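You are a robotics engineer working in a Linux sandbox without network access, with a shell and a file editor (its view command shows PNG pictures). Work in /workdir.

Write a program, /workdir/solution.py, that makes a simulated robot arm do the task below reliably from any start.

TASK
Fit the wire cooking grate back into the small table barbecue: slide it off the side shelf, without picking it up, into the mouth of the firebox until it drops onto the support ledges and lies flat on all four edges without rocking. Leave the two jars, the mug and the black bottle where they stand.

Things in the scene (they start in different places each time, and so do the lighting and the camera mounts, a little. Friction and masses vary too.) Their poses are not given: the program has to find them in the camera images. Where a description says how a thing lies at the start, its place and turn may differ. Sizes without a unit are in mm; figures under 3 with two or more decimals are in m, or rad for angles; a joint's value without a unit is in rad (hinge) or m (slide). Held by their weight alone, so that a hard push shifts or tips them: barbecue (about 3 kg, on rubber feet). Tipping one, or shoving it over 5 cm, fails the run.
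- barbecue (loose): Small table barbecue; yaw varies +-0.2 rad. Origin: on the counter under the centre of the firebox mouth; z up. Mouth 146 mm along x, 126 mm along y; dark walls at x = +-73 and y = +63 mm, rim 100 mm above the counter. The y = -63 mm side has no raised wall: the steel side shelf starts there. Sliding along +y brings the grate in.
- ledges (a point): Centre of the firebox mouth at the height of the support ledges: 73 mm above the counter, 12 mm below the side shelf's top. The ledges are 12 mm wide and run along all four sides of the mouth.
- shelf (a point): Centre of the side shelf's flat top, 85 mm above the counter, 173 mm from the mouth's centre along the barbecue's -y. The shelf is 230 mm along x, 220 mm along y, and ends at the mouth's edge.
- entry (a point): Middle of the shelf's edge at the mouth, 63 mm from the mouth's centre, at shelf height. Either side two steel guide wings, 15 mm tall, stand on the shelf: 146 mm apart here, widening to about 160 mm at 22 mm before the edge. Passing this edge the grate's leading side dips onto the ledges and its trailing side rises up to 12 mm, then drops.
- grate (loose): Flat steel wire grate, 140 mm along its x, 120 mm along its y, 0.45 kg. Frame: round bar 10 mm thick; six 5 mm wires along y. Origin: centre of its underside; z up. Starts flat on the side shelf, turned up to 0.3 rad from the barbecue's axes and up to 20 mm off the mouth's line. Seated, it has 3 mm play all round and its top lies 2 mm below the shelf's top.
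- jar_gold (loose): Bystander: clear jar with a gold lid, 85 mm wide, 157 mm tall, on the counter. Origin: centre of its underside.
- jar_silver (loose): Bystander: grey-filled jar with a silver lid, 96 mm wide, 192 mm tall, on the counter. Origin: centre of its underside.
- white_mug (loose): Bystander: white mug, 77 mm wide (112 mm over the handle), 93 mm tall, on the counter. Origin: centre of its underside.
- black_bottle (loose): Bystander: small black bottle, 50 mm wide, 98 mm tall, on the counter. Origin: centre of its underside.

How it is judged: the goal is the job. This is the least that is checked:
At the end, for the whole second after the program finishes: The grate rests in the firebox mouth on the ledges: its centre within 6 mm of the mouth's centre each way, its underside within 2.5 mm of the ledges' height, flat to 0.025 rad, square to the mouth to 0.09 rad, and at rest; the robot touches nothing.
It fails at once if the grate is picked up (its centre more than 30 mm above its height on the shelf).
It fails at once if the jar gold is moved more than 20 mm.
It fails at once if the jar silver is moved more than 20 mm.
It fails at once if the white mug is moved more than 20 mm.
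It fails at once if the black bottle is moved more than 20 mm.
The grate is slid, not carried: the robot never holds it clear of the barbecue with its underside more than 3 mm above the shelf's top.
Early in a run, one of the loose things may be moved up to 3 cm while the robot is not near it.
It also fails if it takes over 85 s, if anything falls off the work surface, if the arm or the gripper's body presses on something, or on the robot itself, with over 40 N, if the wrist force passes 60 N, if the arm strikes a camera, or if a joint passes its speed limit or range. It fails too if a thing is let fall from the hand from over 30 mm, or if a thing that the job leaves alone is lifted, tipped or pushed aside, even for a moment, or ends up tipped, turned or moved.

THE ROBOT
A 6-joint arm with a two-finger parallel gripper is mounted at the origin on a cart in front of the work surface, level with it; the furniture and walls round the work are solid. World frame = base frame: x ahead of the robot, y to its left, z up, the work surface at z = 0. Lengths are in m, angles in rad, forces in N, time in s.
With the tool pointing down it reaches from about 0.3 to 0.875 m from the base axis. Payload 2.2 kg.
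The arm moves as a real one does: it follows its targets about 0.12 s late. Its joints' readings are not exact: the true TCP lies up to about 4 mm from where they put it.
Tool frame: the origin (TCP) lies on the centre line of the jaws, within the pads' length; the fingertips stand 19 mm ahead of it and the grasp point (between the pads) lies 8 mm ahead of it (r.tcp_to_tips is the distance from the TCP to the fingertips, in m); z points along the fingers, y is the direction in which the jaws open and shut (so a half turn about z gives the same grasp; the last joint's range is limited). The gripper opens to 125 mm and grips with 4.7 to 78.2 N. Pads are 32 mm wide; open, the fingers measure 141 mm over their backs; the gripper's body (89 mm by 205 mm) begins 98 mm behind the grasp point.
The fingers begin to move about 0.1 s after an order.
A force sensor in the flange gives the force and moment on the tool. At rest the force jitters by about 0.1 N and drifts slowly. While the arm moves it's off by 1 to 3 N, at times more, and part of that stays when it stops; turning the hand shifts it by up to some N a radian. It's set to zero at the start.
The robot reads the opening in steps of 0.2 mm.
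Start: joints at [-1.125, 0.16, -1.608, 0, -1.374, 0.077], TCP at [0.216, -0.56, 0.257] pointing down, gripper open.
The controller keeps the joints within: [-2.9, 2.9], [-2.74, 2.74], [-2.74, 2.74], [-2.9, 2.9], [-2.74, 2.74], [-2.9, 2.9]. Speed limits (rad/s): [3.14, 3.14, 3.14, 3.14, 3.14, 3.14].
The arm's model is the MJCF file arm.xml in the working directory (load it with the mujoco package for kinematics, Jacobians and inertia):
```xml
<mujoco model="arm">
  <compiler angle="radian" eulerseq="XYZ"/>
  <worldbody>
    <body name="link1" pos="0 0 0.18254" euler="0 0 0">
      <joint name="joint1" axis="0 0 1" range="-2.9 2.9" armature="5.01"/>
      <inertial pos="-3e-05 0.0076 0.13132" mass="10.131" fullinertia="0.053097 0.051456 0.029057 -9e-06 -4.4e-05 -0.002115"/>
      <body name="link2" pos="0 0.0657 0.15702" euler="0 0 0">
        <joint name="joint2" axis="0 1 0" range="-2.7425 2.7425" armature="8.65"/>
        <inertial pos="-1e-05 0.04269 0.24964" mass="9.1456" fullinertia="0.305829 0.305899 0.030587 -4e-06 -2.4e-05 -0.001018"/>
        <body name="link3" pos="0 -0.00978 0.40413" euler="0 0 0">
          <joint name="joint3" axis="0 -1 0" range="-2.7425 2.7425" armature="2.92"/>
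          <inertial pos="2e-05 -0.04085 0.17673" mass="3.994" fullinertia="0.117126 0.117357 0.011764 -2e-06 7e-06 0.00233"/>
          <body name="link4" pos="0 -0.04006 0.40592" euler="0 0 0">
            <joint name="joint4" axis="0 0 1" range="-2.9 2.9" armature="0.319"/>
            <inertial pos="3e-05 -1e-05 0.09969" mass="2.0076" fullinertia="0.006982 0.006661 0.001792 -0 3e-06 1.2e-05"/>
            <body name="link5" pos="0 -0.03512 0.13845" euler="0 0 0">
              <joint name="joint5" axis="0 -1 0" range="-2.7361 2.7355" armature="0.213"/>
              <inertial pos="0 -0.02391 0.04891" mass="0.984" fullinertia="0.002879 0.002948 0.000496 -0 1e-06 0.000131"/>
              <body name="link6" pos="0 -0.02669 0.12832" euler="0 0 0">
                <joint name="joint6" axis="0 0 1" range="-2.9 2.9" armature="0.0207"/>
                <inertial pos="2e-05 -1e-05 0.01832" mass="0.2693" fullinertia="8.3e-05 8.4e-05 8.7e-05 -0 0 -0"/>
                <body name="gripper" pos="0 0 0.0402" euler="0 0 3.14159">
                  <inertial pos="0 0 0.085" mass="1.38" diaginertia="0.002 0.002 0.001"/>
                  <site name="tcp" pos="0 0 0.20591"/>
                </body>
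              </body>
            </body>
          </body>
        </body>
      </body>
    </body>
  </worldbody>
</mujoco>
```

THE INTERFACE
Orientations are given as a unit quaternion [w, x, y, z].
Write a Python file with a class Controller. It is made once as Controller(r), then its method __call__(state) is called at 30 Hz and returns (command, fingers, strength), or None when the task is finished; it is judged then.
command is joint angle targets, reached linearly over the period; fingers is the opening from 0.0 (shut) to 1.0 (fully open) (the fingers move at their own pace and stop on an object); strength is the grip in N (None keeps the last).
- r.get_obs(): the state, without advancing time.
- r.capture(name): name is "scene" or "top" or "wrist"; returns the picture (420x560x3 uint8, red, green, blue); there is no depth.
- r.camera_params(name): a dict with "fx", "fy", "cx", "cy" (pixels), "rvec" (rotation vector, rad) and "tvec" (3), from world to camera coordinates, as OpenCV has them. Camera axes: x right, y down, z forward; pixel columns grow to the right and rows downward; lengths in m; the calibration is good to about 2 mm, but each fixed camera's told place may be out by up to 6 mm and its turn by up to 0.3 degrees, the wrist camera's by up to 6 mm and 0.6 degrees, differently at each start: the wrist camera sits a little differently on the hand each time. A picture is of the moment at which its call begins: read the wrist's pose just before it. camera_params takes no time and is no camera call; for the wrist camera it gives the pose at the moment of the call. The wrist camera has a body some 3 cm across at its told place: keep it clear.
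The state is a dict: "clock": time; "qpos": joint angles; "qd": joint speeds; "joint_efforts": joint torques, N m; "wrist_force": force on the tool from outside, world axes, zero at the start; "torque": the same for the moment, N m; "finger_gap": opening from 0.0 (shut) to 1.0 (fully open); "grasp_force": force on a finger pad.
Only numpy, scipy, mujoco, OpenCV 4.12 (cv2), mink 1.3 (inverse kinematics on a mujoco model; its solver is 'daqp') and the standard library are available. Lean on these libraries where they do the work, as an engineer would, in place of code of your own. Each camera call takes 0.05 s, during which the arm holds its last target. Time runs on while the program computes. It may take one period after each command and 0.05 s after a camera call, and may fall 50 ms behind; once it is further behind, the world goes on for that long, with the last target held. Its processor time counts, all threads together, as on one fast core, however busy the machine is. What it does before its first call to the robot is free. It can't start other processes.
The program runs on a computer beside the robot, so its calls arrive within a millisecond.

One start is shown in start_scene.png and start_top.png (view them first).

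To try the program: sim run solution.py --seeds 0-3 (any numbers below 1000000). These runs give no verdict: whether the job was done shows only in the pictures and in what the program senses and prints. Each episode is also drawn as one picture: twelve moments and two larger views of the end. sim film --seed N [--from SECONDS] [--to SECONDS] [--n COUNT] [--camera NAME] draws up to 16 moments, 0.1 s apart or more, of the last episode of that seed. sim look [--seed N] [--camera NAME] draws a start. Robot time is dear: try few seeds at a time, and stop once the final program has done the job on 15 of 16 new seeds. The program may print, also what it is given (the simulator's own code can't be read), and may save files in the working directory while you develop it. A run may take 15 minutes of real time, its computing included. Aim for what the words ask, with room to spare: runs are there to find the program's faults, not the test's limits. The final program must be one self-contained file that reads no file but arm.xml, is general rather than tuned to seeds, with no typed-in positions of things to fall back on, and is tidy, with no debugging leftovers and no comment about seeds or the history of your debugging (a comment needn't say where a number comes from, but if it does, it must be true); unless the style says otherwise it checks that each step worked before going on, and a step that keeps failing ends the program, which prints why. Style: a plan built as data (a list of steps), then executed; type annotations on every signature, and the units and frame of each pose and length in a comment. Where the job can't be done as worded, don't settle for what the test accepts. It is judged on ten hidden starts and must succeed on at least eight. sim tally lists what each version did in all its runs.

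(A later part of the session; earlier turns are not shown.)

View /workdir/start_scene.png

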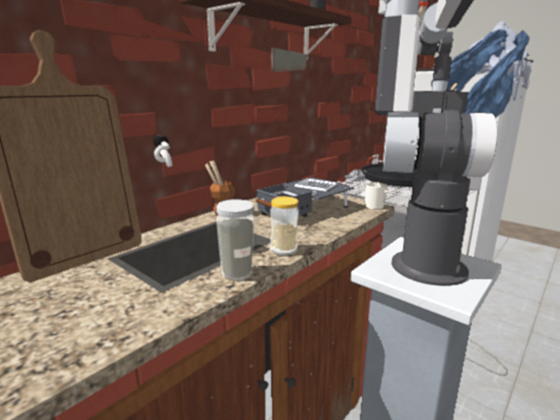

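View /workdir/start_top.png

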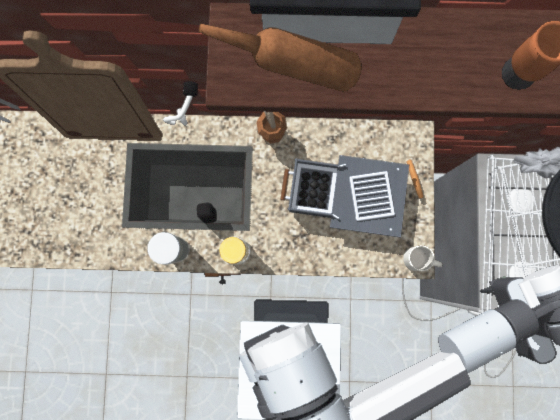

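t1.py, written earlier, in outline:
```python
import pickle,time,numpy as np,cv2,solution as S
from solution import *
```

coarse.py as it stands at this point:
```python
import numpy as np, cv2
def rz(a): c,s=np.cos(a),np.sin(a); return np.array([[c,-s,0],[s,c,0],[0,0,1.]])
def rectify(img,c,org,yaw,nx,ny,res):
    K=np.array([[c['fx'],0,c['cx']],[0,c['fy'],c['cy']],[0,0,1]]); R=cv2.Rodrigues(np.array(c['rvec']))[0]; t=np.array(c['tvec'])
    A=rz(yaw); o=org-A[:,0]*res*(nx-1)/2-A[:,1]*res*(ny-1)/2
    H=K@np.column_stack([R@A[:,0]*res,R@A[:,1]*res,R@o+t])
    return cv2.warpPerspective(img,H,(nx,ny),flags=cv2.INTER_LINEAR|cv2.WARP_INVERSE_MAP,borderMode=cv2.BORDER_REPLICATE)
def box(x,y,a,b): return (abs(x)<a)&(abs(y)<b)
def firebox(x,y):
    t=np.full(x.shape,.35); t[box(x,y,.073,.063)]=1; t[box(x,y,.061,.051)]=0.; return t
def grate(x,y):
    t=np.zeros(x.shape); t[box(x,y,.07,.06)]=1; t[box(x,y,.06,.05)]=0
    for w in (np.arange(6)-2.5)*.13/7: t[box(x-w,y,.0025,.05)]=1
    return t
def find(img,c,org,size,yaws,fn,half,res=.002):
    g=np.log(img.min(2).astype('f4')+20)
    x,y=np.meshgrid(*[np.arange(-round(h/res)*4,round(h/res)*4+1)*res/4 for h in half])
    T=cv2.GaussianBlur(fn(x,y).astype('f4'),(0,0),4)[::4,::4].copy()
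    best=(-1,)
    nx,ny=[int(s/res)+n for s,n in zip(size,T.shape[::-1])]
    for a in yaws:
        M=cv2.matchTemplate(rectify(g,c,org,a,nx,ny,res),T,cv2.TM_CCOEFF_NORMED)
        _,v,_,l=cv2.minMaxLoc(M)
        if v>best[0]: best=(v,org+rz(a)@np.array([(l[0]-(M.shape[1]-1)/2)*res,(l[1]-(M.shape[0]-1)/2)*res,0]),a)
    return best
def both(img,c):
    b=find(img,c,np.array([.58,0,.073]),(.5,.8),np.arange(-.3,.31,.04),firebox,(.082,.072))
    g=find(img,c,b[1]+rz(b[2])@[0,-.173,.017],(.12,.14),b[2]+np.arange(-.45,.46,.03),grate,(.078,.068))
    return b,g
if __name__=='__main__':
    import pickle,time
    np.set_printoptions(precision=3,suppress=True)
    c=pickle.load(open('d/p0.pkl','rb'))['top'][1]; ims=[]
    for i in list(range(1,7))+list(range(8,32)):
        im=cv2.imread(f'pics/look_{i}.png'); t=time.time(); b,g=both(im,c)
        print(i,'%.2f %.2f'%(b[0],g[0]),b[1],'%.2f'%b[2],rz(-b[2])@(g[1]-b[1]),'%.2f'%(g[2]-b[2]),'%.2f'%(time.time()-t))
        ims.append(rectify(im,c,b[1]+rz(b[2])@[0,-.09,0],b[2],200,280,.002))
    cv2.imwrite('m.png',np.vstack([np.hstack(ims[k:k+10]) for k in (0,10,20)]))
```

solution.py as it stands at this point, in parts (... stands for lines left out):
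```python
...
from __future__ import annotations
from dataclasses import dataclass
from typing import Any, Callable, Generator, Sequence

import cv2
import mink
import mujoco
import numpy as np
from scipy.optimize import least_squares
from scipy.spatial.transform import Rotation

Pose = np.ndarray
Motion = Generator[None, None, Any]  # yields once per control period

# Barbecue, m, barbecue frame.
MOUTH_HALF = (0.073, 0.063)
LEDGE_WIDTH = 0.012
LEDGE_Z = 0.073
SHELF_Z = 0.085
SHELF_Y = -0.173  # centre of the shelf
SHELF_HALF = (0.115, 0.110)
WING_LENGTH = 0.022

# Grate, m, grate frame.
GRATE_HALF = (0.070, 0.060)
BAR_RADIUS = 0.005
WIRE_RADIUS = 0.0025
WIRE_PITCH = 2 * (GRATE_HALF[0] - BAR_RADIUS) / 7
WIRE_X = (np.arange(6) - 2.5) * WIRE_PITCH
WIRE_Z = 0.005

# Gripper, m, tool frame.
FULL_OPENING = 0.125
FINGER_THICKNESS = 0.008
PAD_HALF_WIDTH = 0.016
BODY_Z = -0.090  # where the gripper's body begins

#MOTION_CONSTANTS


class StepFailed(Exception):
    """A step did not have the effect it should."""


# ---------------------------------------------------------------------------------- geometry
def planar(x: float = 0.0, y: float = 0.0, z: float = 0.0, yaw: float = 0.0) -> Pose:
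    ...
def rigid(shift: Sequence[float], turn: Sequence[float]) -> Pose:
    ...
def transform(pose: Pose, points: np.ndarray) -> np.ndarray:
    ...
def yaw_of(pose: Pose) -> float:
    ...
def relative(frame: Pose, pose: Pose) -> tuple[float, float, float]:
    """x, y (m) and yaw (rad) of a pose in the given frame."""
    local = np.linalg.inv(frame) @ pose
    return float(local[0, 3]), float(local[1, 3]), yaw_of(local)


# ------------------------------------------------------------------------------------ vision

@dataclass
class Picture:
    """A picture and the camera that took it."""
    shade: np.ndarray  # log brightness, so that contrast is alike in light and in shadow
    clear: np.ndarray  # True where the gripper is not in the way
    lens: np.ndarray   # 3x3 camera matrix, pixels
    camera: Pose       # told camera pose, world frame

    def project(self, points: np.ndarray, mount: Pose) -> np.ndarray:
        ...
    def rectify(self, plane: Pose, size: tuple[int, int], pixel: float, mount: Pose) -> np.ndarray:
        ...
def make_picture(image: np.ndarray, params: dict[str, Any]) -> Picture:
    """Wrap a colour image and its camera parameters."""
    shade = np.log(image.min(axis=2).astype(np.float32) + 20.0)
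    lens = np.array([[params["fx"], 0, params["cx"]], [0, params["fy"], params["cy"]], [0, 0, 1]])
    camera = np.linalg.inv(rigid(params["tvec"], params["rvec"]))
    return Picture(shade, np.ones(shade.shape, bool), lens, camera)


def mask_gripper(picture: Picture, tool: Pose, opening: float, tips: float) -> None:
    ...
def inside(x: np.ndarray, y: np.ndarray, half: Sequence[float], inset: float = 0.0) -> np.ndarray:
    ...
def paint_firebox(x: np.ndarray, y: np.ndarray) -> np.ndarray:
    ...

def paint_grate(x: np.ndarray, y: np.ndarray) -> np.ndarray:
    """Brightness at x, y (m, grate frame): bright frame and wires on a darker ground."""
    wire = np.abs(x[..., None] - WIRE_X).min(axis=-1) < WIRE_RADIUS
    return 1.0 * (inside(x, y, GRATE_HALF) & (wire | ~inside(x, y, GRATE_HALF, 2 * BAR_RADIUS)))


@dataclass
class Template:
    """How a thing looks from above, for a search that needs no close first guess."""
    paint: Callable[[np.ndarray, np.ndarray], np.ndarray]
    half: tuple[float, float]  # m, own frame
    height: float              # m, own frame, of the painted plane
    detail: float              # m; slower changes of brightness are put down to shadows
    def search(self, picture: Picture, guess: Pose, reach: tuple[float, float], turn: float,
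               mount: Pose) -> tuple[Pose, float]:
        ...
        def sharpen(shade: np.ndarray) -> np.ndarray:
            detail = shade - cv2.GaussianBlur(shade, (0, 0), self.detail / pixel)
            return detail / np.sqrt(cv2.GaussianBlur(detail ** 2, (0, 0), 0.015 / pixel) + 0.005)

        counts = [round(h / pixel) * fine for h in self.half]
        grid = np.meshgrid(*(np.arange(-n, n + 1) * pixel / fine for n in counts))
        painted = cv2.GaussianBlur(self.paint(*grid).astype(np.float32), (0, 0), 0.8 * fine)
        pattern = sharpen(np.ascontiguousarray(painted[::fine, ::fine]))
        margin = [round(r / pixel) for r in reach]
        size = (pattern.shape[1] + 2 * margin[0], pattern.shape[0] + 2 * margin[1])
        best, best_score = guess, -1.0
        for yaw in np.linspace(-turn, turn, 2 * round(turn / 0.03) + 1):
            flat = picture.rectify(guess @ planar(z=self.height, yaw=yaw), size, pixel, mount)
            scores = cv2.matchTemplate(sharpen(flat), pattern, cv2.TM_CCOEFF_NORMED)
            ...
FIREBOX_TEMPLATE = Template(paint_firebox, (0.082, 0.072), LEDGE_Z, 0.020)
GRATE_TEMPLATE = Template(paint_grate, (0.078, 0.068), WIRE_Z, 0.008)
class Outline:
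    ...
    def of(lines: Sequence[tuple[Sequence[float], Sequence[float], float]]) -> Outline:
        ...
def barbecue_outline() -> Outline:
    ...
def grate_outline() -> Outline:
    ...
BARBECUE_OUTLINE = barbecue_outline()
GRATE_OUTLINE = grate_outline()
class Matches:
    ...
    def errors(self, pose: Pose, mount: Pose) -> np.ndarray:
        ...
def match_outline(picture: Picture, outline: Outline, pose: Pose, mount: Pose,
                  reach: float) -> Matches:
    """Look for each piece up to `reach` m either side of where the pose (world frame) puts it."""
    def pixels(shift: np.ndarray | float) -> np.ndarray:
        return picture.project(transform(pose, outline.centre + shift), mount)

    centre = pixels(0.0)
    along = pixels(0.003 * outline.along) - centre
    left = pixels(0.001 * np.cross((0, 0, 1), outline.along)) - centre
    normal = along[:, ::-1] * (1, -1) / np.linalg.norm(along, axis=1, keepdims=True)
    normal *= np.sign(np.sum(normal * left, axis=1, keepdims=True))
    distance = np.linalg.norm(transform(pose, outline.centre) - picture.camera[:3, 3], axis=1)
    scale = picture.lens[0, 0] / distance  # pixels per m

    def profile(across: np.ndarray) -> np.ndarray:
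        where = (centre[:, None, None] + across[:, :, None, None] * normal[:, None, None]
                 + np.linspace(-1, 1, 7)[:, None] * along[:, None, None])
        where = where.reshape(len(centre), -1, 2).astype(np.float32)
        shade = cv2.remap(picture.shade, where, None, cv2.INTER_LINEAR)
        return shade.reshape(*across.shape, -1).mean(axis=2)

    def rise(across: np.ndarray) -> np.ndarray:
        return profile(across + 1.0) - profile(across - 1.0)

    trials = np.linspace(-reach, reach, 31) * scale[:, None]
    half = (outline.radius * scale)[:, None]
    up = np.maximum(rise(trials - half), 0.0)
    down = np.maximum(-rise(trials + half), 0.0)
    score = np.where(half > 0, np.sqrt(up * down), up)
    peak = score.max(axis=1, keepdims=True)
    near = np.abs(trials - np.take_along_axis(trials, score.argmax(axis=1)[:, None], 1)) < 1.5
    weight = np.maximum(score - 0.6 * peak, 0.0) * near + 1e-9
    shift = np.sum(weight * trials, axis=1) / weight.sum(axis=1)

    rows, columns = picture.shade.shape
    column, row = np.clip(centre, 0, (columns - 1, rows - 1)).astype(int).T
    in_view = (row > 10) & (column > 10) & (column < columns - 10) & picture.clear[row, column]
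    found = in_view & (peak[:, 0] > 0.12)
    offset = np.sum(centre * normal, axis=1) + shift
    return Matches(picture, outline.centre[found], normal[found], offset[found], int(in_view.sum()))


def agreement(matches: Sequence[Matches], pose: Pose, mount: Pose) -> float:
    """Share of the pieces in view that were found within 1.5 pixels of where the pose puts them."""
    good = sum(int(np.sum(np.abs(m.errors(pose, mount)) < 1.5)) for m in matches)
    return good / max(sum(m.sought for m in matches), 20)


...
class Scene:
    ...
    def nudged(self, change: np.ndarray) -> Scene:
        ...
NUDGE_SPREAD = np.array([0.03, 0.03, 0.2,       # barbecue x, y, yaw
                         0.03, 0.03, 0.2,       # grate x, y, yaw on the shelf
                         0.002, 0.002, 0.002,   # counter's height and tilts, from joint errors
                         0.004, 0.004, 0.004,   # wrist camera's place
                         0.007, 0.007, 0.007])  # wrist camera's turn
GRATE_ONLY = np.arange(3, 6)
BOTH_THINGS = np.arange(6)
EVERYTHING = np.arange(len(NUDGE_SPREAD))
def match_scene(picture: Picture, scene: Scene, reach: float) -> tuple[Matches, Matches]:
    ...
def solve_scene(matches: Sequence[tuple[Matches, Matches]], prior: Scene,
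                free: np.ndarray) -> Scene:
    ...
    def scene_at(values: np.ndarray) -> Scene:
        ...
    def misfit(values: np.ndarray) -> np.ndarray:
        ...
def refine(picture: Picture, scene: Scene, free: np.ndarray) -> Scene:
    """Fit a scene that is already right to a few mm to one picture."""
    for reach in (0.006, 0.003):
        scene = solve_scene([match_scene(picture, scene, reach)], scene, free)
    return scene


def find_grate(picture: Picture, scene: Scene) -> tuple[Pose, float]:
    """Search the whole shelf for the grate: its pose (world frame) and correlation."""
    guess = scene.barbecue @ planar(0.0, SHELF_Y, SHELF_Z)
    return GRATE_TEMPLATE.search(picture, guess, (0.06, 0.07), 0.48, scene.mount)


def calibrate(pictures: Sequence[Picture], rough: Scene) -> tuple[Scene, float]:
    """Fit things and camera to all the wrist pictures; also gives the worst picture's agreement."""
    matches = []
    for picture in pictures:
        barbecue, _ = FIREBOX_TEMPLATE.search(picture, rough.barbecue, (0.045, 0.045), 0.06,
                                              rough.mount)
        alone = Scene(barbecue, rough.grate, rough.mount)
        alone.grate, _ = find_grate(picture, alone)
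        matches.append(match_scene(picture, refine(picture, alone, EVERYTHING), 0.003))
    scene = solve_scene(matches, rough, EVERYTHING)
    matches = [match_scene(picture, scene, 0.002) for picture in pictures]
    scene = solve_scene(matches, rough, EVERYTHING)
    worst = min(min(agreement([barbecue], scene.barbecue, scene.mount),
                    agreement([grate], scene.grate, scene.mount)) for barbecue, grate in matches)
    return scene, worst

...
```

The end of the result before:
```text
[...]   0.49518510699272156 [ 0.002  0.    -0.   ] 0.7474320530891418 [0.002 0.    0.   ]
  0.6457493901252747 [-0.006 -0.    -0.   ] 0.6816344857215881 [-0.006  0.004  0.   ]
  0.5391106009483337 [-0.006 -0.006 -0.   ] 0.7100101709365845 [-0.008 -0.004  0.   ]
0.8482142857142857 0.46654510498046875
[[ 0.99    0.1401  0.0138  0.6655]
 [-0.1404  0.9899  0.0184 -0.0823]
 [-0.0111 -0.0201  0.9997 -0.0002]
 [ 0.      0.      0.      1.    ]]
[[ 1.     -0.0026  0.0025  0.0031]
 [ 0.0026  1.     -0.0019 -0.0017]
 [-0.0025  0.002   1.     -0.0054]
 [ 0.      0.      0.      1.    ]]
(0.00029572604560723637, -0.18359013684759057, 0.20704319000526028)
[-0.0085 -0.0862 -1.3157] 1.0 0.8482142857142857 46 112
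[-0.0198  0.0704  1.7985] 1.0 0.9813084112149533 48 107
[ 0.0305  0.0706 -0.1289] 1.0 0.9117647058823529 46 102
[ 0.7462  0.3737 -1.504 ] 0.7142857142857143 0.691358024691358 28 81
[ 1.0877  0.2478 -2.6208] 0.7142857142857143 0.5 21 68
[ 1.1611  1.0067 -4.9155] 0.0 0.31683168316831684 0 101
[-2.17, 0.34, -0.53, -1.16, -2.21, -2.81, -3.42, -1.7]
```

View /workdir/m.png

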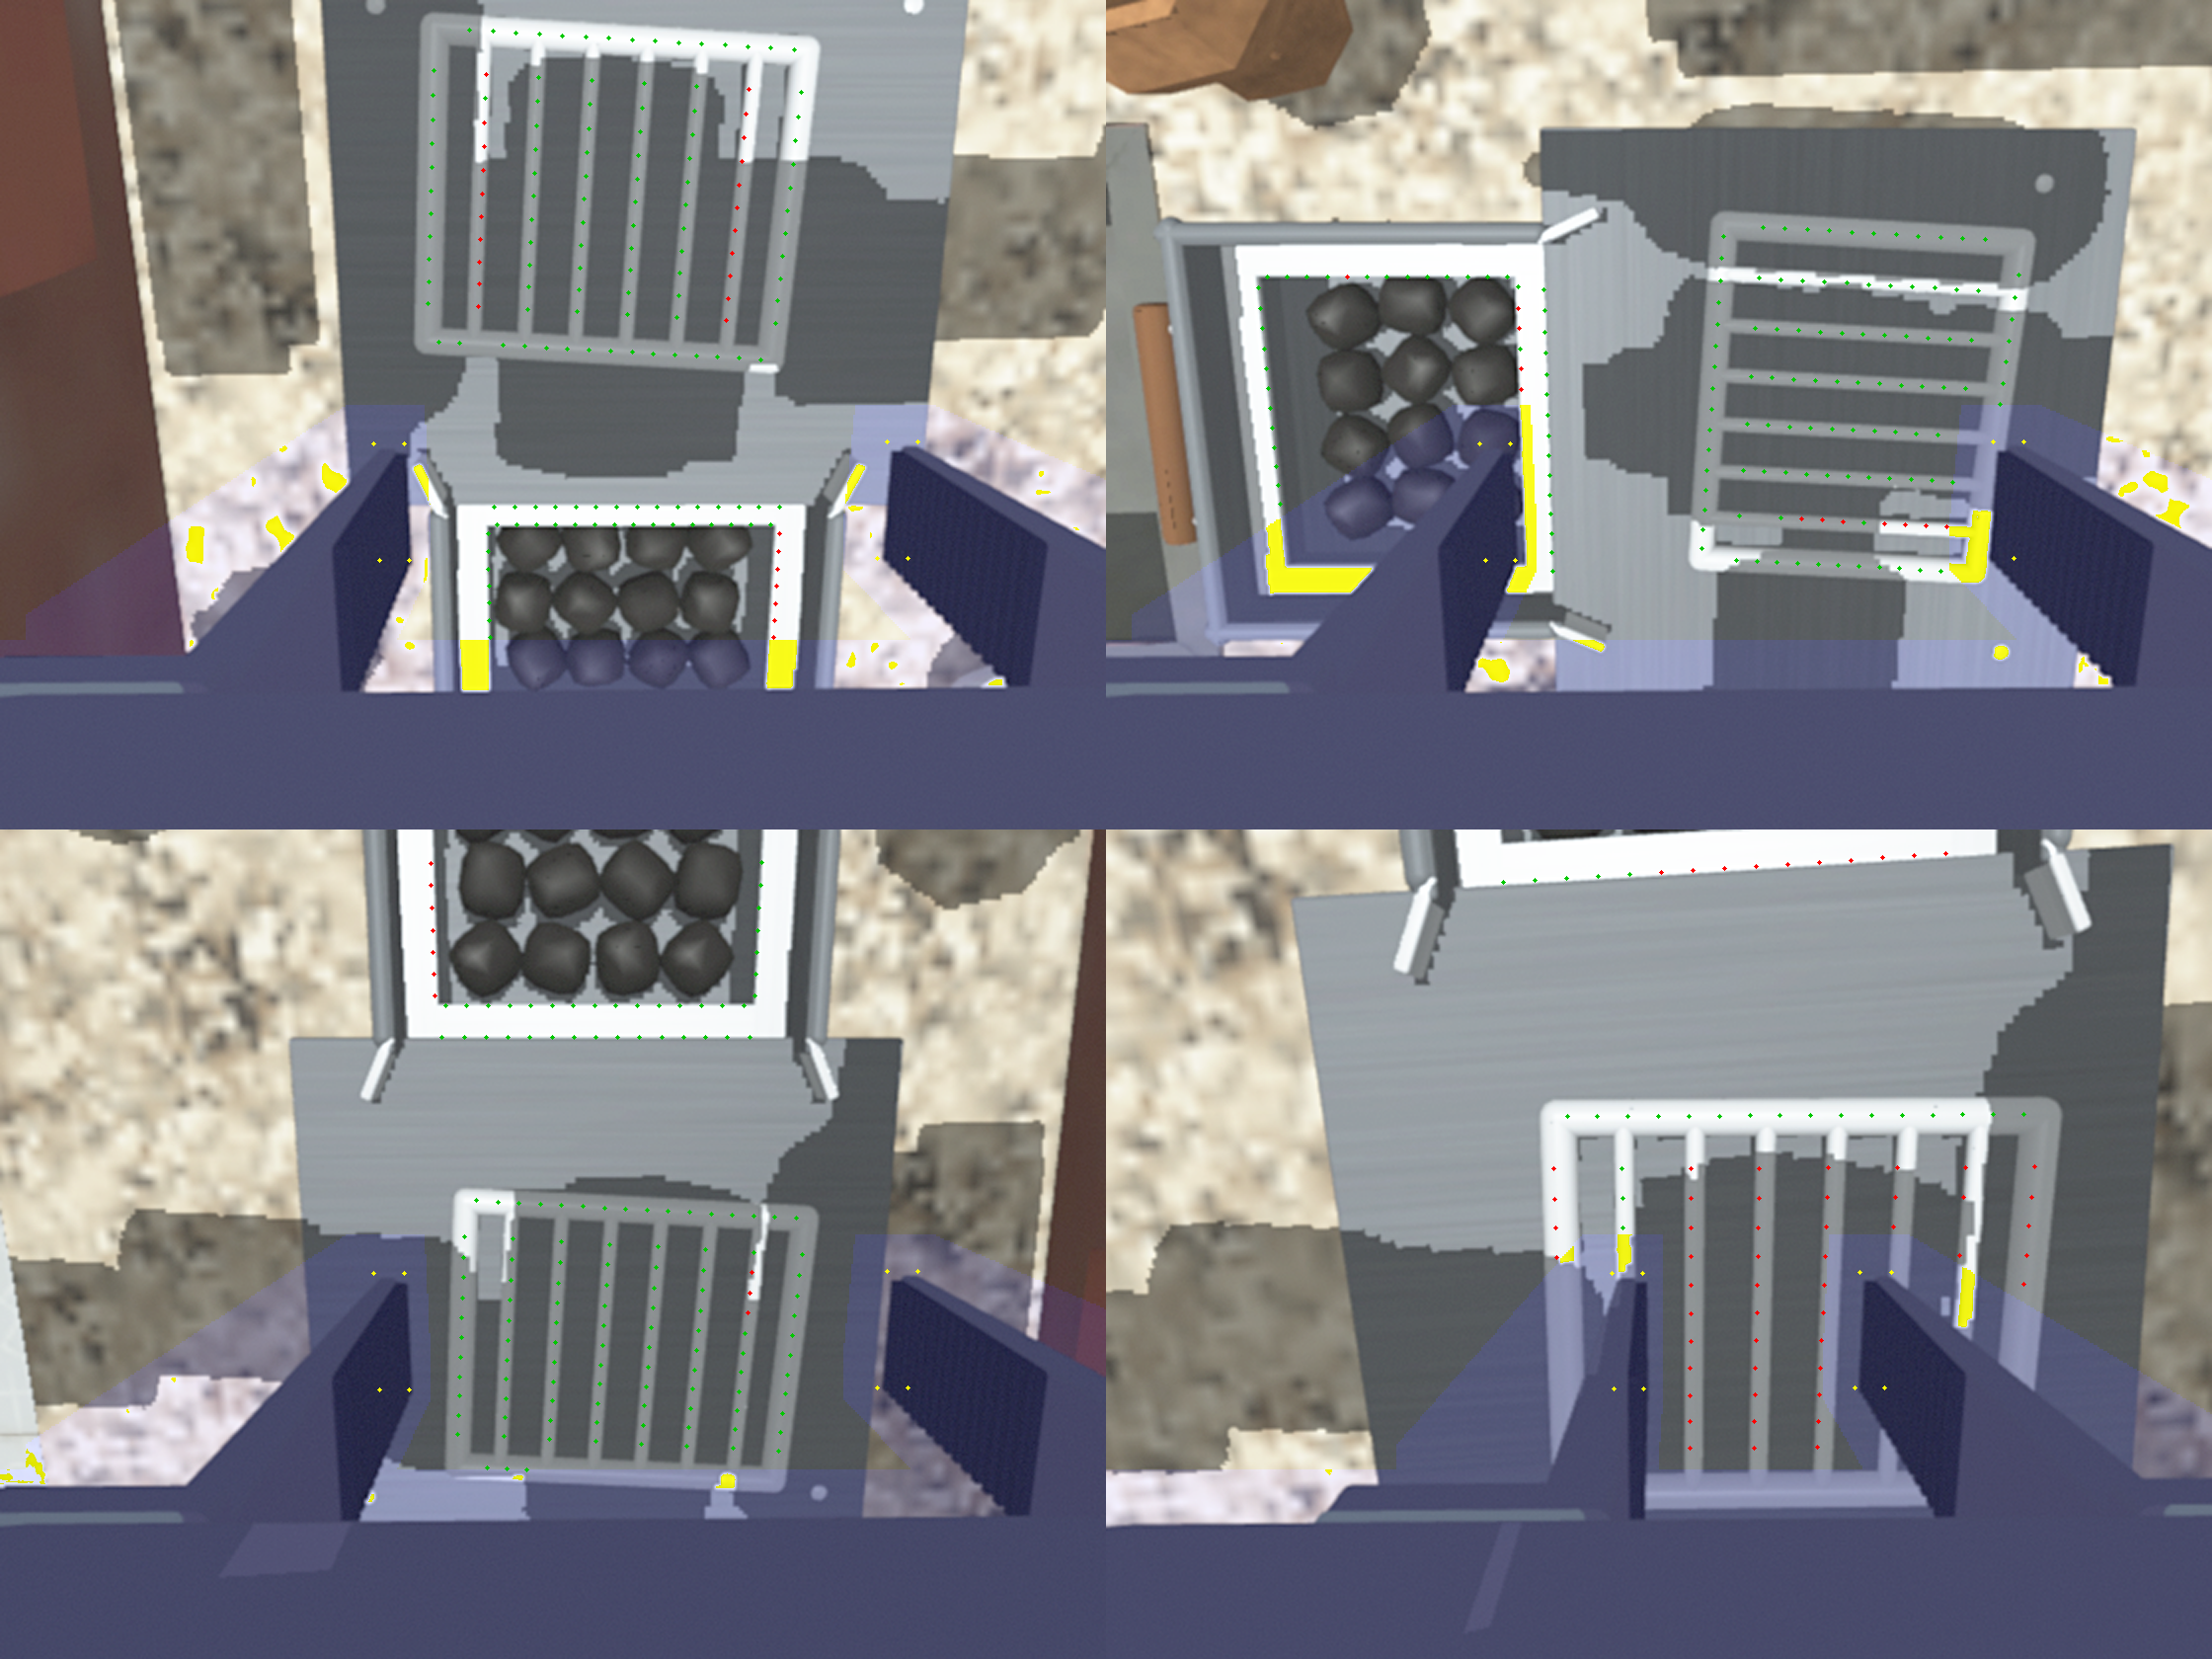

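```bash
cd /workdir; cat > t2.py <<'E'
from t1 import *
import copy
for n in (594,670):
    top,b,g,V,L=pickle.load(open(f'd/p1_{n}.pkl','rb'))
    tp=make_picture(*top)
    B,s1=FIREBOX_TEMPLATE.search(tp,planar(.58,0),(.27,.35),.3,np.eye(4)); sc=Scene(B,B,np.eye(4)); sc.grate,s2=find_grate(tp,sc)
    ps=[]
    for im,c,P,R,f in V[:6]:
        p=make_picture(im,c); tool=np.eye(4); tool[:3,:3]=R; tool[:3,3]=P; mask_gripper(p,tool,f*.125,.019); ps.append(p)
    c,w=calibrate(ps[:3],sc)
    M=[match_scene(p,refine(p,c,EVERYTHING),.003) for p in ps]
    names='pitch wz thick ledge f cx cy k1'.split()
    for mask in ([1,1,1,1,0,0,0,0],[1,1,1,1,1,0,0,1],[1]*8):
      def res(v,det=False):
        s=sc.nudged(v[:15]*NUDGE_SPREAD); e=v[15:]*mask; out=[v[:15],e*.01+v[15:]*.001]; D=[]
        for mb,mg in M:
            for m,pose in((mb,s.barbecue),(mg,s.grate)):
                X=m.centre.copy(); cam=m.picture.camera@s.mount
                if m is mg:
                    w=(abs(X[:,0])<.05)&(abs(X[:,1])<.05); X[w,0]*=1+e[0]*1e-3/WIRE_PITCH; X[w,2]+=e[1]*1e-3
                else:
                    cl=(np.linalg.inv(pose)@cam)[:3,3]; l=X[:,2]<.08
                    nx=np.where(abs(abs(X[:,0])-.061)<1e-6,np.sign(X[:,0]),0)*l; ny=np.where(nx==0,np.sign(X[:,1]),0)*l
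                    vis=l&((X[:,0]-cl[0])*nx+(X[:,1]-cl[1])*ny>0); X[vis,2]-=e[2]*1e-3; X[:,0]-=nx*e[3]*1e-3; X[:,1]-=ny*e[3]*1e-3
                Y=transform(np.linalg.inv(cam)@pose,X); u=Y[:,:2]/Y[:,2:]; u=u*(1+e[7]*.01*(u**2).sum(1,keepdims=True)); K=m.picture.lens
                px=u*K[0,0]*(1+e[4]*.01)+K[:2,2]+e[5:7]; r=(px*m.normal).sum(1)-m.offset; out.append(r); D.append(np.median(abs(r)) if len(r) else 0)
        return (s,np.array(D)) if det else np.concatenate(out)
      o=least_squares(res,np.zeros(23),loss='soft_l1',f_scale=.5); s,D=res(o.x,True)
      print(n,round(o.cost,1),dict(zip(names,o.x[15:].round(2).tolist())),(o.x[:15]*NUDGE_SPREAD)[6:]*1e3,D.round(2),sep='\n  ')
E
OMP_NUM_THREADS=1 python t2.py 2>&1 | grep -v Warn
```

```text
594
  24.6
  {'pitch': 0.35, 'wz': 2.09, 'thick': -0.27, 'ledge': 1.1, 'f': 0.0, 'cx': 0.0, 'cy': 0.0, 'k1': 0.0}
  [ 0.411   0.1982  0.3783 -4.672  -1.8388  1.7134  6.5237 11.2947  0.3482]
  [0.22 0.15 0.12 0.1  0.25 0.08 0.06 0.08 0.17 0.1  0.   0.14]
594
  23.9
  {'pitch': 0.35, 'wz': 2.16, 'thick': 0.17, 'ledge': 1.09, 'f': 0.07, 'cx': 0.0, 'cy': 0.0, 'k1': 1.04}
  [ 0.3226  0.1205  0.6078 -4.7518 -1.8199  1.1789  6.6889 11.5133  0.6679]
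  [0.29 0.14 0.12 0.08 0.23 0.08 0.05 0.06 0.15 0.11 0.   0.14]
594
  22.5
  {'pitch': 0.35, 'wz': 2.22, 'thick': -1.43, 'ledge': 1.13, 'f': 0.14, 'cx': -2.8, 'cy': 1.92, 'k1': 0.11}
  [ 0.2639 -0.0627  0.5133 -4.9886 -1.6939  0.892   2.6001  5.551   1.5005]
  [0.2  0.11 0.09 0.08 0.25 0.1  0.03 0.07 0.14 0.1  0.   0.12]
670
  26.8
  {'pitch': 0.38, 'wz': 1.96, 'thick': 2.62, 'ledge': 0.53, 'f': 0.0, 'cx': 0.0, 'cy': 0.0, 'k1': 0.0}
  [-0.3418 -0.4637  1.7574  1.3357 -1.4017 -2.2058  4.2789  7.9361 -0.5192]
  [0.28 0.13 0.38 0.15 0.34 0.13 0.13 0.06 0.34 0.18 0.   0.12]
670
  25.7
  {'pitch': 0.38, 'wz': 2.01, 'thick': 3.25, 'ledge': 0.5, 'f': 0.53, 'cx': 0.0, 'cy': 0.0, 'k1': 0.57}
  [-0.4242 -0.2094  1.2353  1.2324 -1.4481 -3.6635  4.204   8.2585 -0.4046]
  [0.27 0.12 0.38 0.1  0.33 0.15 0.13 0.06 0.21 0.17 0.   0.09]
670
  20.7
  {'pitch': 0.37, 'wz': 2.02, 'thick': 2.12, 'ledge': 0.51, 'f': 0.9, 'cx': -4.18, 'cy': 2.6, 'k1': -0.78}
  [-0.4309 -0.0578  1.9733  0.658  -1.2481 -4.6393 -1.2628  0.1914  1.1424]
  [0.18 0.1  0.21 0.11 0.29 0.09 0.17 0.09 0.24 0.1  0.   0.09]
```

```bash
cd /workdir; cat > edit.py <<'E'
s=open('solution.py').read()
def rep(a,b):
    global s
    assert s.count(a)==1,a
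    s=s.replace(a,b)
rep('''WIRE_PITCH = 2 * (GRATE_HALF[0] - BAR_RADIUS) / 7
WIRE_X = (np.arange(6) - 2.5) * WIRE_PITCH
WIRE_Z = 0.005
''','''WIRE_PITCH = 0.0189  # this and the wires' height were measured in wrist pictures
WIRE_Z = 0.0072
WIRE_X = (np.arange(6) - 2.5) * WIRE_PITCH
''')
rep('''SHELF_HALF = (0.115, 0.110)
WING_LENGTH = 0.022
''','')
rep('''#MOTION_CONSTANTS
''','''# Openings of the jaws, m.
PINCH_WIDTH = 3 * WIRE_PITCH + 2 * WIRE_RADIUS    # shut on the second and fifth wires
STRADDLE_WIDTH = 4 * WIRE_PITCH - FINGER_THICKNESS  # each finger midway between two wires
PUSH_WIDTH = 0.088

# Where the grate's centre is taken, m, along the barbecue's y.
TURN_Y = -0.172    # far enough back to turn clear of the guide wings
SQUARE_Y = -0.160  # square, just short of the wings
FED_Y = -0.095     # leading side well between the walls, weight still on the shelf

# Heights of the fingertips, m: the first two above the counter, the others above the shelf.
VIEW_Z = 0.190   # leaves the wrist room under the wall shelf
HOVER_Z = 0.120  # clears the rim, the wings and the grate
PINCH_CLEARANCE = 0.0015
PUSH_CLEARANCE = 0.002

PERIOD = 1 / 30      # s
GRIP_FORCE = 15.0    # N
TOUCH_FORCE = 2.5    # N
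JAM_FORCE = 11.0     # N, well under what shifts the barbecue
MIN_AGREEMENT = 0.5  # share of an outline that a picture must confirm
MAX_FAILURES = 3     # of any one step
DEADLINE = 78.0      # s, after which no step is begun
''')
# linear brightness for edge positions
rep('''    shade: np.ndarray  # log brightness, so that contrast is alike in light and in shadow
''','''    shade: np.ndarray  # brightness
''')
rep("shade = np.log(image.min(axis=2).astype(np.float32) + 20.0)","shade = image.min(axis=2).astype(np.float32) + 20.0")
rep("cv2.matchTemplate(sharpen(flat),","cv2.matchTemplate(sharpen(np.log(flat)),")
rep('''        return profile(across + 1.0) - profile(across - 1.0)
''','''        return (profile(across + 1.0) - profile(across - 1.0)) / level
''')
rep('''    half = (outline.radius * scale)[:, None]
''','''    level = profile(trials).mean(axis=1, keepdims=True)  # evens out light and shadow
    half = (outline.radius * scale)[:, None]
''')
rep("(0.06, 0.07), 0.48","(0.06, 0.08), 0.48")
i=s.index('def calibrate(')
s=s[:i]+'''def track_grate(picture: Picture, scene: Scene) -> Scene:
    """Shift the whole scene so that its grate lies where this picture shows it."""
    grate, _ = GRATE_TEMPLATE.search(picture, scene.grate, (0.024, 0.024), 0.03, scene.mount)
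    barbecue = grate @ np.linalg.inv(scene.grate) @ scene.barbecue
    return refine(picture, Scene(barbecue, grate, scene.mount), BOTH_THINGS)


def calibrate(pictures: Sequence[Picture], rough: Scene) -> Scene:
    """Fit the things and the wrist camera's mounting to all the pictures at once."""
    matches = [match_scene(picture, track_grate(picture, rough), 0.003) for picture in pictures]
    scene = solve_scene(matches, rough, EVERYTHING)
    for picture in pictures:
        barbecue, grate = match_scene(picture, scene, 0.003)
        confirm("barbecue", barbecue, scene.barbecue, scene.mount)
        confirm("grate", grate, scene.grate, scene.mount)
    return scene


# ------------------------------------------------------------------------------------ motion

def hand_over(frame: Pose, x: float, y: float, z: float, yaw: float = np.pi / 2) -> np.ndarray:
    """Hand place over x, y (m) of a frame, with the fingertips z (m) above the counter.

    A hand place is the fingertips' x, y, z (m) and the tool's yaw (rad) in the world frame, with
    the tool pointing down. The default yaw puts the jaws along the frame's x, the camera to +y.
    """
    return np.array([*transform(frame, np.array([x, y, 0.0]))[:2], z, yaw_of(frame) + yaw])


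class Arm:
    """Straight moves of the downward-pointing hand, watched by the force sensor."""

    def __init__(self, r: Any) -> None:
        self.r = r
        model = mujoco.MjModel.from_xml_path("arm.xml")
        self.commanded = mink.Configuration(model)
        self.measured = mink.Configuration(model)
        self.task = mink.FrameTask("tcp", "site", position_cost=1.0, orientation_cost=0.3)
        self.limits = [mink.ConfigurationLimit(model)]
        self.state: dict[str, Any] = r.get_obs()
        self.commanded.update(np.array(self.state["qpos"]))
        self.target = self.place()   # hand place, world frame
        self.opening = FULL_OPENING  # m, commanded

    def tool(self) -> Pose:
        """The tool's measured pose, world frame."""
        self.measured.update(np.array(self.state["qpos"]))
        return self.measured.get_transform_frame_to_world("tcp", "site").as_matrix()

    def place(self) -> np.ndarray:
        """The measured hand place, world frame."""
        tool = self.tool()
        return np.array([*transform(tool, np.array([0, 0, self.r.tcp_to_tips])), yaw_of(tool)])

    def gap(self) -> float:
        """The measured opening of the jaws, m."""
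        return self.state["finger_gap"] * FULL_OPENING

    def aim(self, place: np.ndarray) -> None:
        """Set the joint targets for a hand place (world frame) close to the last one."""
        tool = planar(*place) @ rigid((0, 0, self.r.tcp_to_tips), (np.pi, 0, 0))
        self.task.set_target(mink.SE3.from_matrix(tool))
        for _ in range(2):
            step = mink.solve_ik(self.commanded, [self.task], 1.0, "daqp", 1e-8, limits=self.limits)
            self.commanded.integrate_inplace(step, 1.0)
        self.target = place

    def wait(self, duration: float) -> Motion:
        """Hold still for `duration` s; returns the mean wrist force (N, world frame)."""
        forces = []
        for _ in range(round(duration / PERIOD)):
            yield
            forces.append(self.state["wrist_force"])
        return np.mean(forces, axis=0)

    def move(self, goal: np.ndarray, speed: float = 0.2, guarded: bool = False) -> Motion:
        """Go to a hand place (world frame) at up to `speed` m/s; if guarded, give up on a jam."""
        zero = (yield from self.wait(0.1)) if guarded else None
        start = self.target
        span = goal - start
        cruise = max(np.linalg.norm(span[:3]) / speed, abs(span[3]) / min(10 * speed, 1.4), 0.1)
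        ramp = np.hanning(round(min(0.3 + 2 * speed, 2 * cruise + 0.2) / PERIOD))
        pace = np.convolve(np.ones(int(np.ceil(cruise / PERIOD))), ramp)
        shares = np.cumsum(pace) / pace.sum()
        for share in [*shares, *np.ones(round(0.3 / PERIOD))]:
            self.aim(start + share * span)
            yield
            if guarded and np.linalg.norm(self.state["wrist_force"] - zero) > JAM_FORCE:
                self.aim(self.place())
                raise StepFailed("the hand met too much resistance")
        miss = np.linalg.norm(self.place()[:3] - goal[:3])
        if miss > 0.004:
            raise StepFailed(f"the hand stopped {1000 * miss:.0f} mm from its goal")

    def move_z(self, z: float, speed: float = 0.1, guarded: bool = False) -> Motion:
        """Take the fingertips straight up or down to z (m, world frame)."""
        yield from self.move(np.array([*self.target[:2], z, self.target[3]]), speed, guarded)

    def touch(self, lowest: float) -> Motion:
        """Creep down, no lower than `lowest`; returns the height of contact (m, world frame)."""
        zero = yield from self.wait(0.15)
        while self.target[2] > lowest:
            self.aim(self.target - (0, 0, 0.006 * PERIOD, 0))
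            yield
            if self.state["wrist_force"][2] - zero[2] > TOUCH_FORCE:
                yield from self.wait(0.2)
                held = yield from self.wait(0.1)
                if held[2] - zero[2] > TOUCH_FORCE:
                    return float(self.place()[2])
        raise StepFailed("the fingertips felt nothing where a surface should be")

    def look(self) -> Picture:
        """A wrist picture, with the gripper masked."""
        self.state = self.r.get_obs()
        params = self.r.camera_params("wrist")
        picture = make_picture(self.r.capture("wrist"), params)
        mask_gripper(picture, self.tool(), self.gap(), self.r.tcp_to_tips)
        return picture


# ----------------------------------------------------------------------------------- the job

class Job:
    """The actions of the plan. Each checks its own effect and raises StepFailed if it is wrong."""

    def __init__(self, arm: Arm) -> None:
        self.arm = arm
        self.scene: Scene
        self.shelf_z = SHELF_Z  # m, world frame; replaced by the height that the fingertips feel

    def grate_place(self) -> tuple[float, float, float]:
        """The grate's x, y (m) and yaw (rad) in the barbecue frame."""
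        return relative(self.scene.barbecue, self.scene.grate)

    def update_grate(self) -> None:
        """Correct the grate's pose, already known to a few mm, from a fresh wrist picture."""
        picture = self.arm.look()
        scene = refine(picture, self.scene, GRATE_ONLY)
        confirm("grate", match_scene(picture, scene, 0.003)[1], scene.grate, scene.mount)
        self.scene = scene

    def drag(self, x: float, y: float, yaw: float, speed: float) -> Motion:
        """Slide the pinched grate to x, y (m) and yaw (rad) in the barbecue frame."""
        goal = self.scene.barbecue @ planar(x, y, SHELF_Z, yaw)
        hold_x, hold_y, hold_yaw = relative(self.scene.grate, planar(*self.arm.target))
        yield from self.arm.move(hand_over(goal, hold_x, hold_y, self.arm.target[2], hold_yaw),
                                 speed, guarded=True)
        self.scene.grate = goal

    def find_barbecue(self) -> Motion:
        """Find the firebox in the top camera's picture."""
        yield
        r = self.arm.r
        picture = make_picture(r.capture("top"), r.camera_params("top"))
        reachable = planar(0.59, 0.0)  # m, world frame: middle of the arm's reach, straight ahead
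        barbecue, score = FIREBOX_TEMPLATE.search(picture, reachable, (0.27, 0.35), 0.3, np.eye(4))
        if score < 0.45:
            raise StepFailed(f"no firebox in the top picture (best correlation {score:.2f})")
        self.scene = Scene(barbecue, barbecue @ planar(0.0, SHELF_Y, SHELF_Z), np.eye(4))

    def survey(self) -> Motion:
        """Look from three sides and from close by; the turns reveal the camera's mounting."""
        arm, barbecue, mount = self.arm, self.scene.barbecue, np.eye(4)
        barbecue = planar(*barbecue[:2, 3], 0.0, yaw_of(barbecue))
        arm.opening = FULL_OPENING
        pictures = []
        for y, yaw in ((-0.11, -np.pi / 2), (-0.13, 0.0), (-0.15, np.pi / 2)):  # m, rad, barbecue
            yield from arm.move(hand_over(barbecue, 0.0, y, VIEW_Z, yaw), 0.3)
            yield from arm.wait(0.15)
            pictures.append(arm.look())

        overview = pictures[1]
        barbecue, _ = FIREBOX_TEMPLATE.search(overview, barbecue, (0.05, 0.05), 0.21, mount)
        rough = Scene(barbecue, find_grate(overview, barbecue), mount)
        self.scene = calibrate(pictures, refine(overview, rough, BOTH_THINGS))

        yield from arm.move(hand_over(self.scene.grate, 0.0, 0.0, HOVER_Z + 0.015))
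        yield from arm.wait(0.15)
        self.scene = calibrate([*pictures, arm.look()], self.scene)

    def pinch(self) -> Motion:
        """Lower the fingertips between the wires to the shelf and shut them on two wires."""
        arm = self.arm
        arm.opening = STRADDLE_WIDTH
        yield from arm.move(hand_over(self.scene.grate, 0.0, 0.0, HOVER_Z))
        yield from arm.wait(0.3)
        self.update_grate()
        yield from arm.move(hand_over(self.scene.grate, 0.0, 0.0, SHELF_Z + 0.016), 0.04, True)
        height = yield from arm.touch(SHELF_Z - 0.007)
        if height > SHELF_Z + 0.0055:
            raise StepFailed("the fingertips landed on the wires")
        self.shelf_z = height
        yield from arm.move_z(height + PINCH_CLEARANCE)
        arm.opening = 0.0
        yield from arm.wait(0.6)
        self.check_pinch()
        yield from arm.move_z(arm.target[2] - 0.0003)  # keeps the grate's weight on the shelf
        self.update_grate()

    def check_pinch(self) -> None:
        """The jaws must be stopped by the two wires."""
        if abs(self.arm.gap() - PINCH_WIDTH) > 0.003:
            raise StepFailed(f"the jaws are {1000 * self.arm.gap():.0f} mm apart, not on the wires")

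    def square(self) -> Motion:
        """Slide the grate onto the mouth's line and turn it square, short of the wings."""
        x, y, yaw = self.grate_place()
        if y > TURN_Y:
            yield from self.drag(x, TURN_Y, yaw, 0.025)
        for _ in range(3):
            yield from self.drag(0.0, SQUARE_Y, 0.0, 0.025)
            self.check_pinch()
            self.update_grate()
            x, _, yaw = self.grate_place()
            if abs(x) < 0.0008 and abs(yaw) < 0.008:
                return
        raise StepFailed(f"the grate stays {1000 * x:.1f} mm and {yaw:.3f} rad off the line")

    def feed(self) -> Motion:
        """Slide the grate's leading side between the wings and let go."""
        yield from self.drag(0.0, FED_Y, 0.0, 0.02)
        self.check_pinch()
        yield from self.lift_off()
        self.update_grate()
        x, y, yaw = self.grate_place()
        if abs(x) > 0.004 or abs(y - FED_Y) > 0.005 or abs(yaw) > 0.06:
            raise StepFailed("the grate does not lie between the wings")

    def get_behind(self) -> Motion:
        """Stand the fingertips just above the shelf, behind the grate's trailing bar."""
        arm = self.arm
        trailing = min(self.grate_place()[1] - GRATE_HALF[1], -MOUTH_HALF[1])  # m, barbecue y
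        arm.opening = PUSH_WIDTH
        yield from arm.move(hand_over(self.scene.barbecue, 0.0, trailing - 0.008 - PAD_HALF_WIDTH,
                                      HOVER_Z))
        yield from arm.move_z(self.shelf_z + 0.014, guarded=True)
        height = yield from arm.touch(self.shelf_z - 0.004)
        if height > self.shelf_z + 0.003:
            raise StepFailed("the fingertips landed on something other than the shelf")
        self.shelf_z = height
        yield from arm.move_z(height + PUSH_CLEARANCE)

    def push(self) -> Motion:
        """Push the trailing bar over the shelf's edge, then look whether the grate is in."""
        arm, barbecue = self.arm, self.scene.barbecue
        z = self.shelf_z + PUSH_CLEARANCE
        end = -GRATE_HALF[1] - PAD_HALF_WIDTH  # m, barbecue y: the pads at a centred grate's edge
        yield from arm.move(hand_over(barbecue, 0.0, end - 0.012, z), 0.02, guarded=True)
        yield from arm.move(hand_over(barbecue, 0.0, end, z), 0.008, guarded=True)
        yield from arm.move(hand_over(barbecue, 0.0, end - 0.006, z), 0.02, guarded=True)
        yield from arm.move_z(HOVER_Z)
        yield from self.see_seated()

    def see_seated(self) -> Motion:
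        """From above, the grate must be seen centred and square in the mouth."""
        arm, scene = self.arm, self.scene
        arm.opening = FULL_OPENING
        yield from arm.move(hand_over(scene.barbecue, 0.0, -0.06, HOVER_Z + 0.03))
        yield from arm.wait(0.15)
        scene.grate, _ = GRATE_TEMPLATE.search(arm.look(), scene.barbecue @ planar(z=LEDGE_Z),
                                               (0.008, 0.03), 0.06, scene.mount)
        self.update_grate()
        x, y, yaw = self.grate_place()
        if max(abs(x), abs(y)) > 0.0045 or abs(yaw) > 0.06:
            raise StepFailed(f"the grate lies {1000 * x:.1f}, {1000 * y:.1f} mm off centre, "
                             f"turned {yaw:.3f} rad")

    def feel_seated(self) -> Motion:
        """Press near the corners of each end: a corner that is up is felt too high."""
        arm = self.arm
        arm.opening = PUSH_WIDTH
        top = self.shelf_z - (SHELF_Z - LEDGE_Z) + 2 * BAR_RADIUS  # m, world: a seated grate's top
        reach = GRATE_HALF[1] - BAR_RADIUS - PAD_HALF_WIDTH  # m, grate y: pads end over the bar
        for name, y in (("trailing", -reach), ("leading", reach)):
            yield from arm.move(hand_over(self.scene.grate, 0.0, y, HOVER_Z))
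            yield from arm.move_z(top + 0.014, guarded=True)
            error = (yield from arm.touch(top - 0.004)) - top
            yield from arm.move_z(HOVER_Z)
            if abs(error) > 0.0015:
                raise StepFailed(f"the grate's {name} end is {1000 * error:+.1f} mm off its seat")

    def withdraw(self) -> Motion:
        """Leave the grate at rest, with the hand well above the shelf."""
        yield from self.arm.move(hand_over(self.scene.barbecue, 0.0, -0.10, VIEW_Z - 0.02))

    def lift_off(self) -> Motion:
        """Let go of the wires, if they are held, and rise clear of the barbecue."""
        arm = self.arm
        if arm.opening < STRADDLE_WIDTH:
            arm.opening = STRADDLE_WIDTH
            yield from arm.wait(0.6)
            if arm.gap() < STRADDLE_WIDTH - 0.003:
                raise StepFailed("the jaws did not open")
        if arm.target[2] < HOVER_Z:
            yield from arm.move_z(HOVER_Z, 0.05)


@dataclass(frozen=True)
class Step:
    """One entry of the plan."""
    name: str
    action: Callable[[Job], Motion]
    resume_at: str  # the step to go back to if this one fails


PLAN = [
    Step("find the barbecue", Job.find_barbecue, "find the barbecue"),
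    Step("survey", Job.survey, "survey"),
    Step("pinch the wires", Job.pinch, "survey"),
    Step("square the grate", Job.square, "survey"),
    Step("feed it between the wings", Job.feed, "survey"),
    Step("get behind it", Job.get_behind, "get behind it"),
    Step("push it home", Job.push, "get behind it"),
    Step("feel its seat", Job.feel_seated, "get behind it"),
    Step("withdraw", Job.withdraw, "withdraw"),
]


def execute(plan: Sequence[Step], job: Job) -> Motion:
    """Run the steps in order, going back after a failure; a step that keeps failing ends it."""
    names = [step.name for step in plan]
    failures = dict.fromkeys(names, 0)
    index = 0
    while index < len(plan):
        step = plan[index]
        if job.arm.state["clock"] > DEADLINE:
            yield from job.lift_off()
            raise StepFailed(f"no time is left for '{step.name}'")
        try:
            yield from step.action(job)
            index += 1
        except StepFailed as failure:
            print(f"'{step.name}' failed: {failure}")
            failures[step.name] += 1
            yield from job.lift_off()
            if failures[step.name] == MAX_FAILURES:
                raise StepFailed(f"'{step.name}' keeps failing: {failure}") from failure
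            index = names.index(step.resume_at)
    print("Done: the grate lies on the ledges, by sight and by touch.")


class Controller:
    """Advances the plan by one control period per call."""

    def __init__(self, r: Any) -> None:
        self.arm = Arm(r)
        self.run = execute(PLAN, Job(self.arm))

    def __call__(self, state: dict[str, Any]) -> tuple[np.ndarray, float, float] | None:
        self.arm.state = state
        try:
            next(self.run)
        except StopIteration:
            return None
        except StepFailed as failure:
            print(f"Stopped: {failure}")
            return None
        return self.arm.commanded.q.copy(), self.arm.opening / FULL_OPENING, GRIP_FORCE
'''
i=s.index('def agreement('); j=s.index('@dataclass\nclass Scene')
s=s[:i]+'''def confirm(name: str, matches: Matches, pose: Pose, mount: Pose) -> None:
    """Enough of the pieces in view must lie within 1.5 pixels of where the pose puts them."""
    share = np.sum(np.abs(matches.errors(pose, mount)) < 1.5) / max(matches.sought, 1)
    if share < MIN_AGREEMENT:
        raise StepFailed(f"the wrist picture confirms only {share:.0%} of the {name}'s outline")


'''+s[j:]
i=s.index('def find_grate('); j=s.index('def track_grate(')
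s=s[:i]+'''def find_grate(picture: Picture, barbecue: Pose) -> Pose:
    """Search the whole shelf for the grate. Both poses are in the world frame."""
    guess = barbecue @ planar(0.0, SHELF_Y, SHELF_Z)
    return GRATE_TEMPLATE.search(picture, guess, (0.06, 0.08), 0.48, np.eye(4))[0]


'''+s[j:]
rep("from scipy.spatial.transform import Rotation\n","")
open('solution.py','w').write(s)
E
python edit.py
cat > t3.py <<'E'
from t1 import *
def cf(name,m,pose,mount): print('   ',name,m.sought,round(np.sum(abs(m.errors(pose,mount))<1.5)/max(m.sought,1),2),np.median(abs(m.errors(pose,mount))).round(2),end='')
S.confirm=cf
for n in (594,670):
    top,b,g,V,L=pickle.load(open(f'd/p1_{n}.pkl','rb')); I=np.eye(4)
    B,s1=FIREBOX_TEMPLATE.search(make_picture(*top),planar(.59,0),(.27,.35),.3,I)
    ps=[]
    for im,c,P,R,f in V[:6]:
        p=make_picture(im,c); tool=np.eye(4); tool[:3,:3]=R; tool[:3,3]=P; mask_gripper(p,tool,f*.125,.019); ps.append(p)
    B,_=FIREBOX_TEMPLATE.search(ps[1],B,(.05,.05),.21,I)
    c=calibrate(ps[:3],refine(ps[1],Scene(B,find_grate(ps[1],B),I),BOTH_THINGS)); print()
    for k in range(2):
      print(c.barbecue[:3,2:].T,c.mount[:3,3],relative(c.barbecue,c.grate))
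      for p in ps[3:]: print(np.array(relative(c.grate,refine(p,c,GRATE_ONLY).grate))*1e3)
      c=calibrate(ps[:4],c); print()
c=pickle.load(open('d/p0.pkl','rb'))['top'][1]
print([round(FIREBOX_TEMPLATE.search(make_picture(cv2.imread(f'pics/look_{i}.png'),c),planar(.59,0),(.27,.35),.3,I)[1],2) for i in list(range(1,7))+list(range(8,32))])
E
OMP_NUM_THREADS=1 python t3.py
```

```text
    barbecue 44 1.0 0.78    grate 120 0.98 0.1    barbecue 46 1.0 0.25    grate 111 0.96 0.12    barbecue 44 1.0 0.3    grate 109 1.0 0.1
[[0.0069 0.0003 1.    ]
 [0.5858 0.0131 0.0003]] [-0.0021 -0.0031  0.001 ] (0.012076884067480864, -0.18205231484545537, -0.05823173823341941)
[ 0.5749  0.4058 -0.1393]
[0.9084 0.4273 0.2463]
[1.3079 0.7757 0.8604]
    barbecue 44 1.0 0.84    grate 120 0.98 0.13    barbecue 46 1.0 0.33    grate 111 0.95 0.1    barbecue 44 1.0 0.38    grate 109 1.0 0.13    barbecue 29 0.97 0.38    grate 78 1.0 0.17
[[0.0069 0.0015 1.    ]
 [0.5851 0.0128 0.0003]] [-0.0035 -0.0021  0.0011] (0.012099319968462363, -0.18182578726984822, -0.0586288950007663)
[ 0.0801  0.2113 -0.1165]
[0.2872 0.092  0.4351]
[0.2075 0.3764 1.361 ]
    barbecue 44 1.0 0.84    grate 120 0.98 0.13    barbecue 46 1.0 0.35    grate 111 0.95 0.1    barbecue 44 1.0 0.4    grate 109 0.99 0.12    barbecue 29 1.0 0.39    grate 78 1.0 0.14
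    barbecue 46 1.0 0.41    grate 112 0.99 0.09    barbecue 48 1.0 0.29    grate 107 1.0 0.14    barbecue 46 1.0 0.09    grate 102 0.99 0.12
[[ 0.0097  0.0095  0.9999]
 [ 0.6653 -0.0816 -0.0003]] [ 0.0017 -0.0018 -0.0041] (0.0004693383408754803, -0.18350451796277956, 0.2048837826737223)
[ 0.0985  0.4011 -1.1279]
[ 0.2206  0.29   -1.7156]
[ 0.1554  0.9382 -1.0675]
    barbecue 46 1.0 0.44    grate 112 0.99 0.1    barbecue 48 1.0 0.29    grate 107 1.0 0.1    barbecue 46 1.0 0.09    grate 102 0.99 0.11    barbecue 28 1.0 0.5    grate 81 0.99 0.1
[[ 0.0097  0.0092  0.9999]
 [ 0.6653 -0.0816 -0.0003]] [ 0.0015 -0.0011 -0.0039] (0.00037982943896675003, -0.18338438561564638, 0.20380471401836844)
[ 0.0338  0.1636 -0.5711]
[ 0.1424 -0.0266 -1.2231]
[ 0.009   0.6416 -0.4488]
    barbecue 46 1.0 0.43    grate 112 0.99 0.11    barbecue 48 1.0 0.29    grate 107 1.0 0.11    barbecue 46 1.0 0.11    grate 102 0.99 0.11    barbecue 28 1.0 0.51    grate 81 0.99 0.09
[0.78, 0.75, 0.71, 0.76, 0.79, 0.73, 0.81, 0.81, 0.75, 0.7, 0.76, 0.79, 0.71, 0.83, 0.79, 0.82, 0.76, 0.81, 0.71, 0.77, 0.76, 0.76, 0.75, 0.76, 0.79, 0.81, 0.74, 0.74, 0.79, 0.75]
/workdir/solution.py:294: RuntimeWarning: invalid value encountered in divide
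  return (profile(across + 1.0) - profile(across - 1.0)) / level
/workdir/solution.py:294: RuntimeWarning: divide by zero encountered in divide
  return (profile(across + 1.0) - profile(across - 1.0)) / level
/workdir/solution.py:301: RuntimeWarning: invalid value encountered in multiply
  score = np.where(half > 0, np.sqrt(up * down), up)
```

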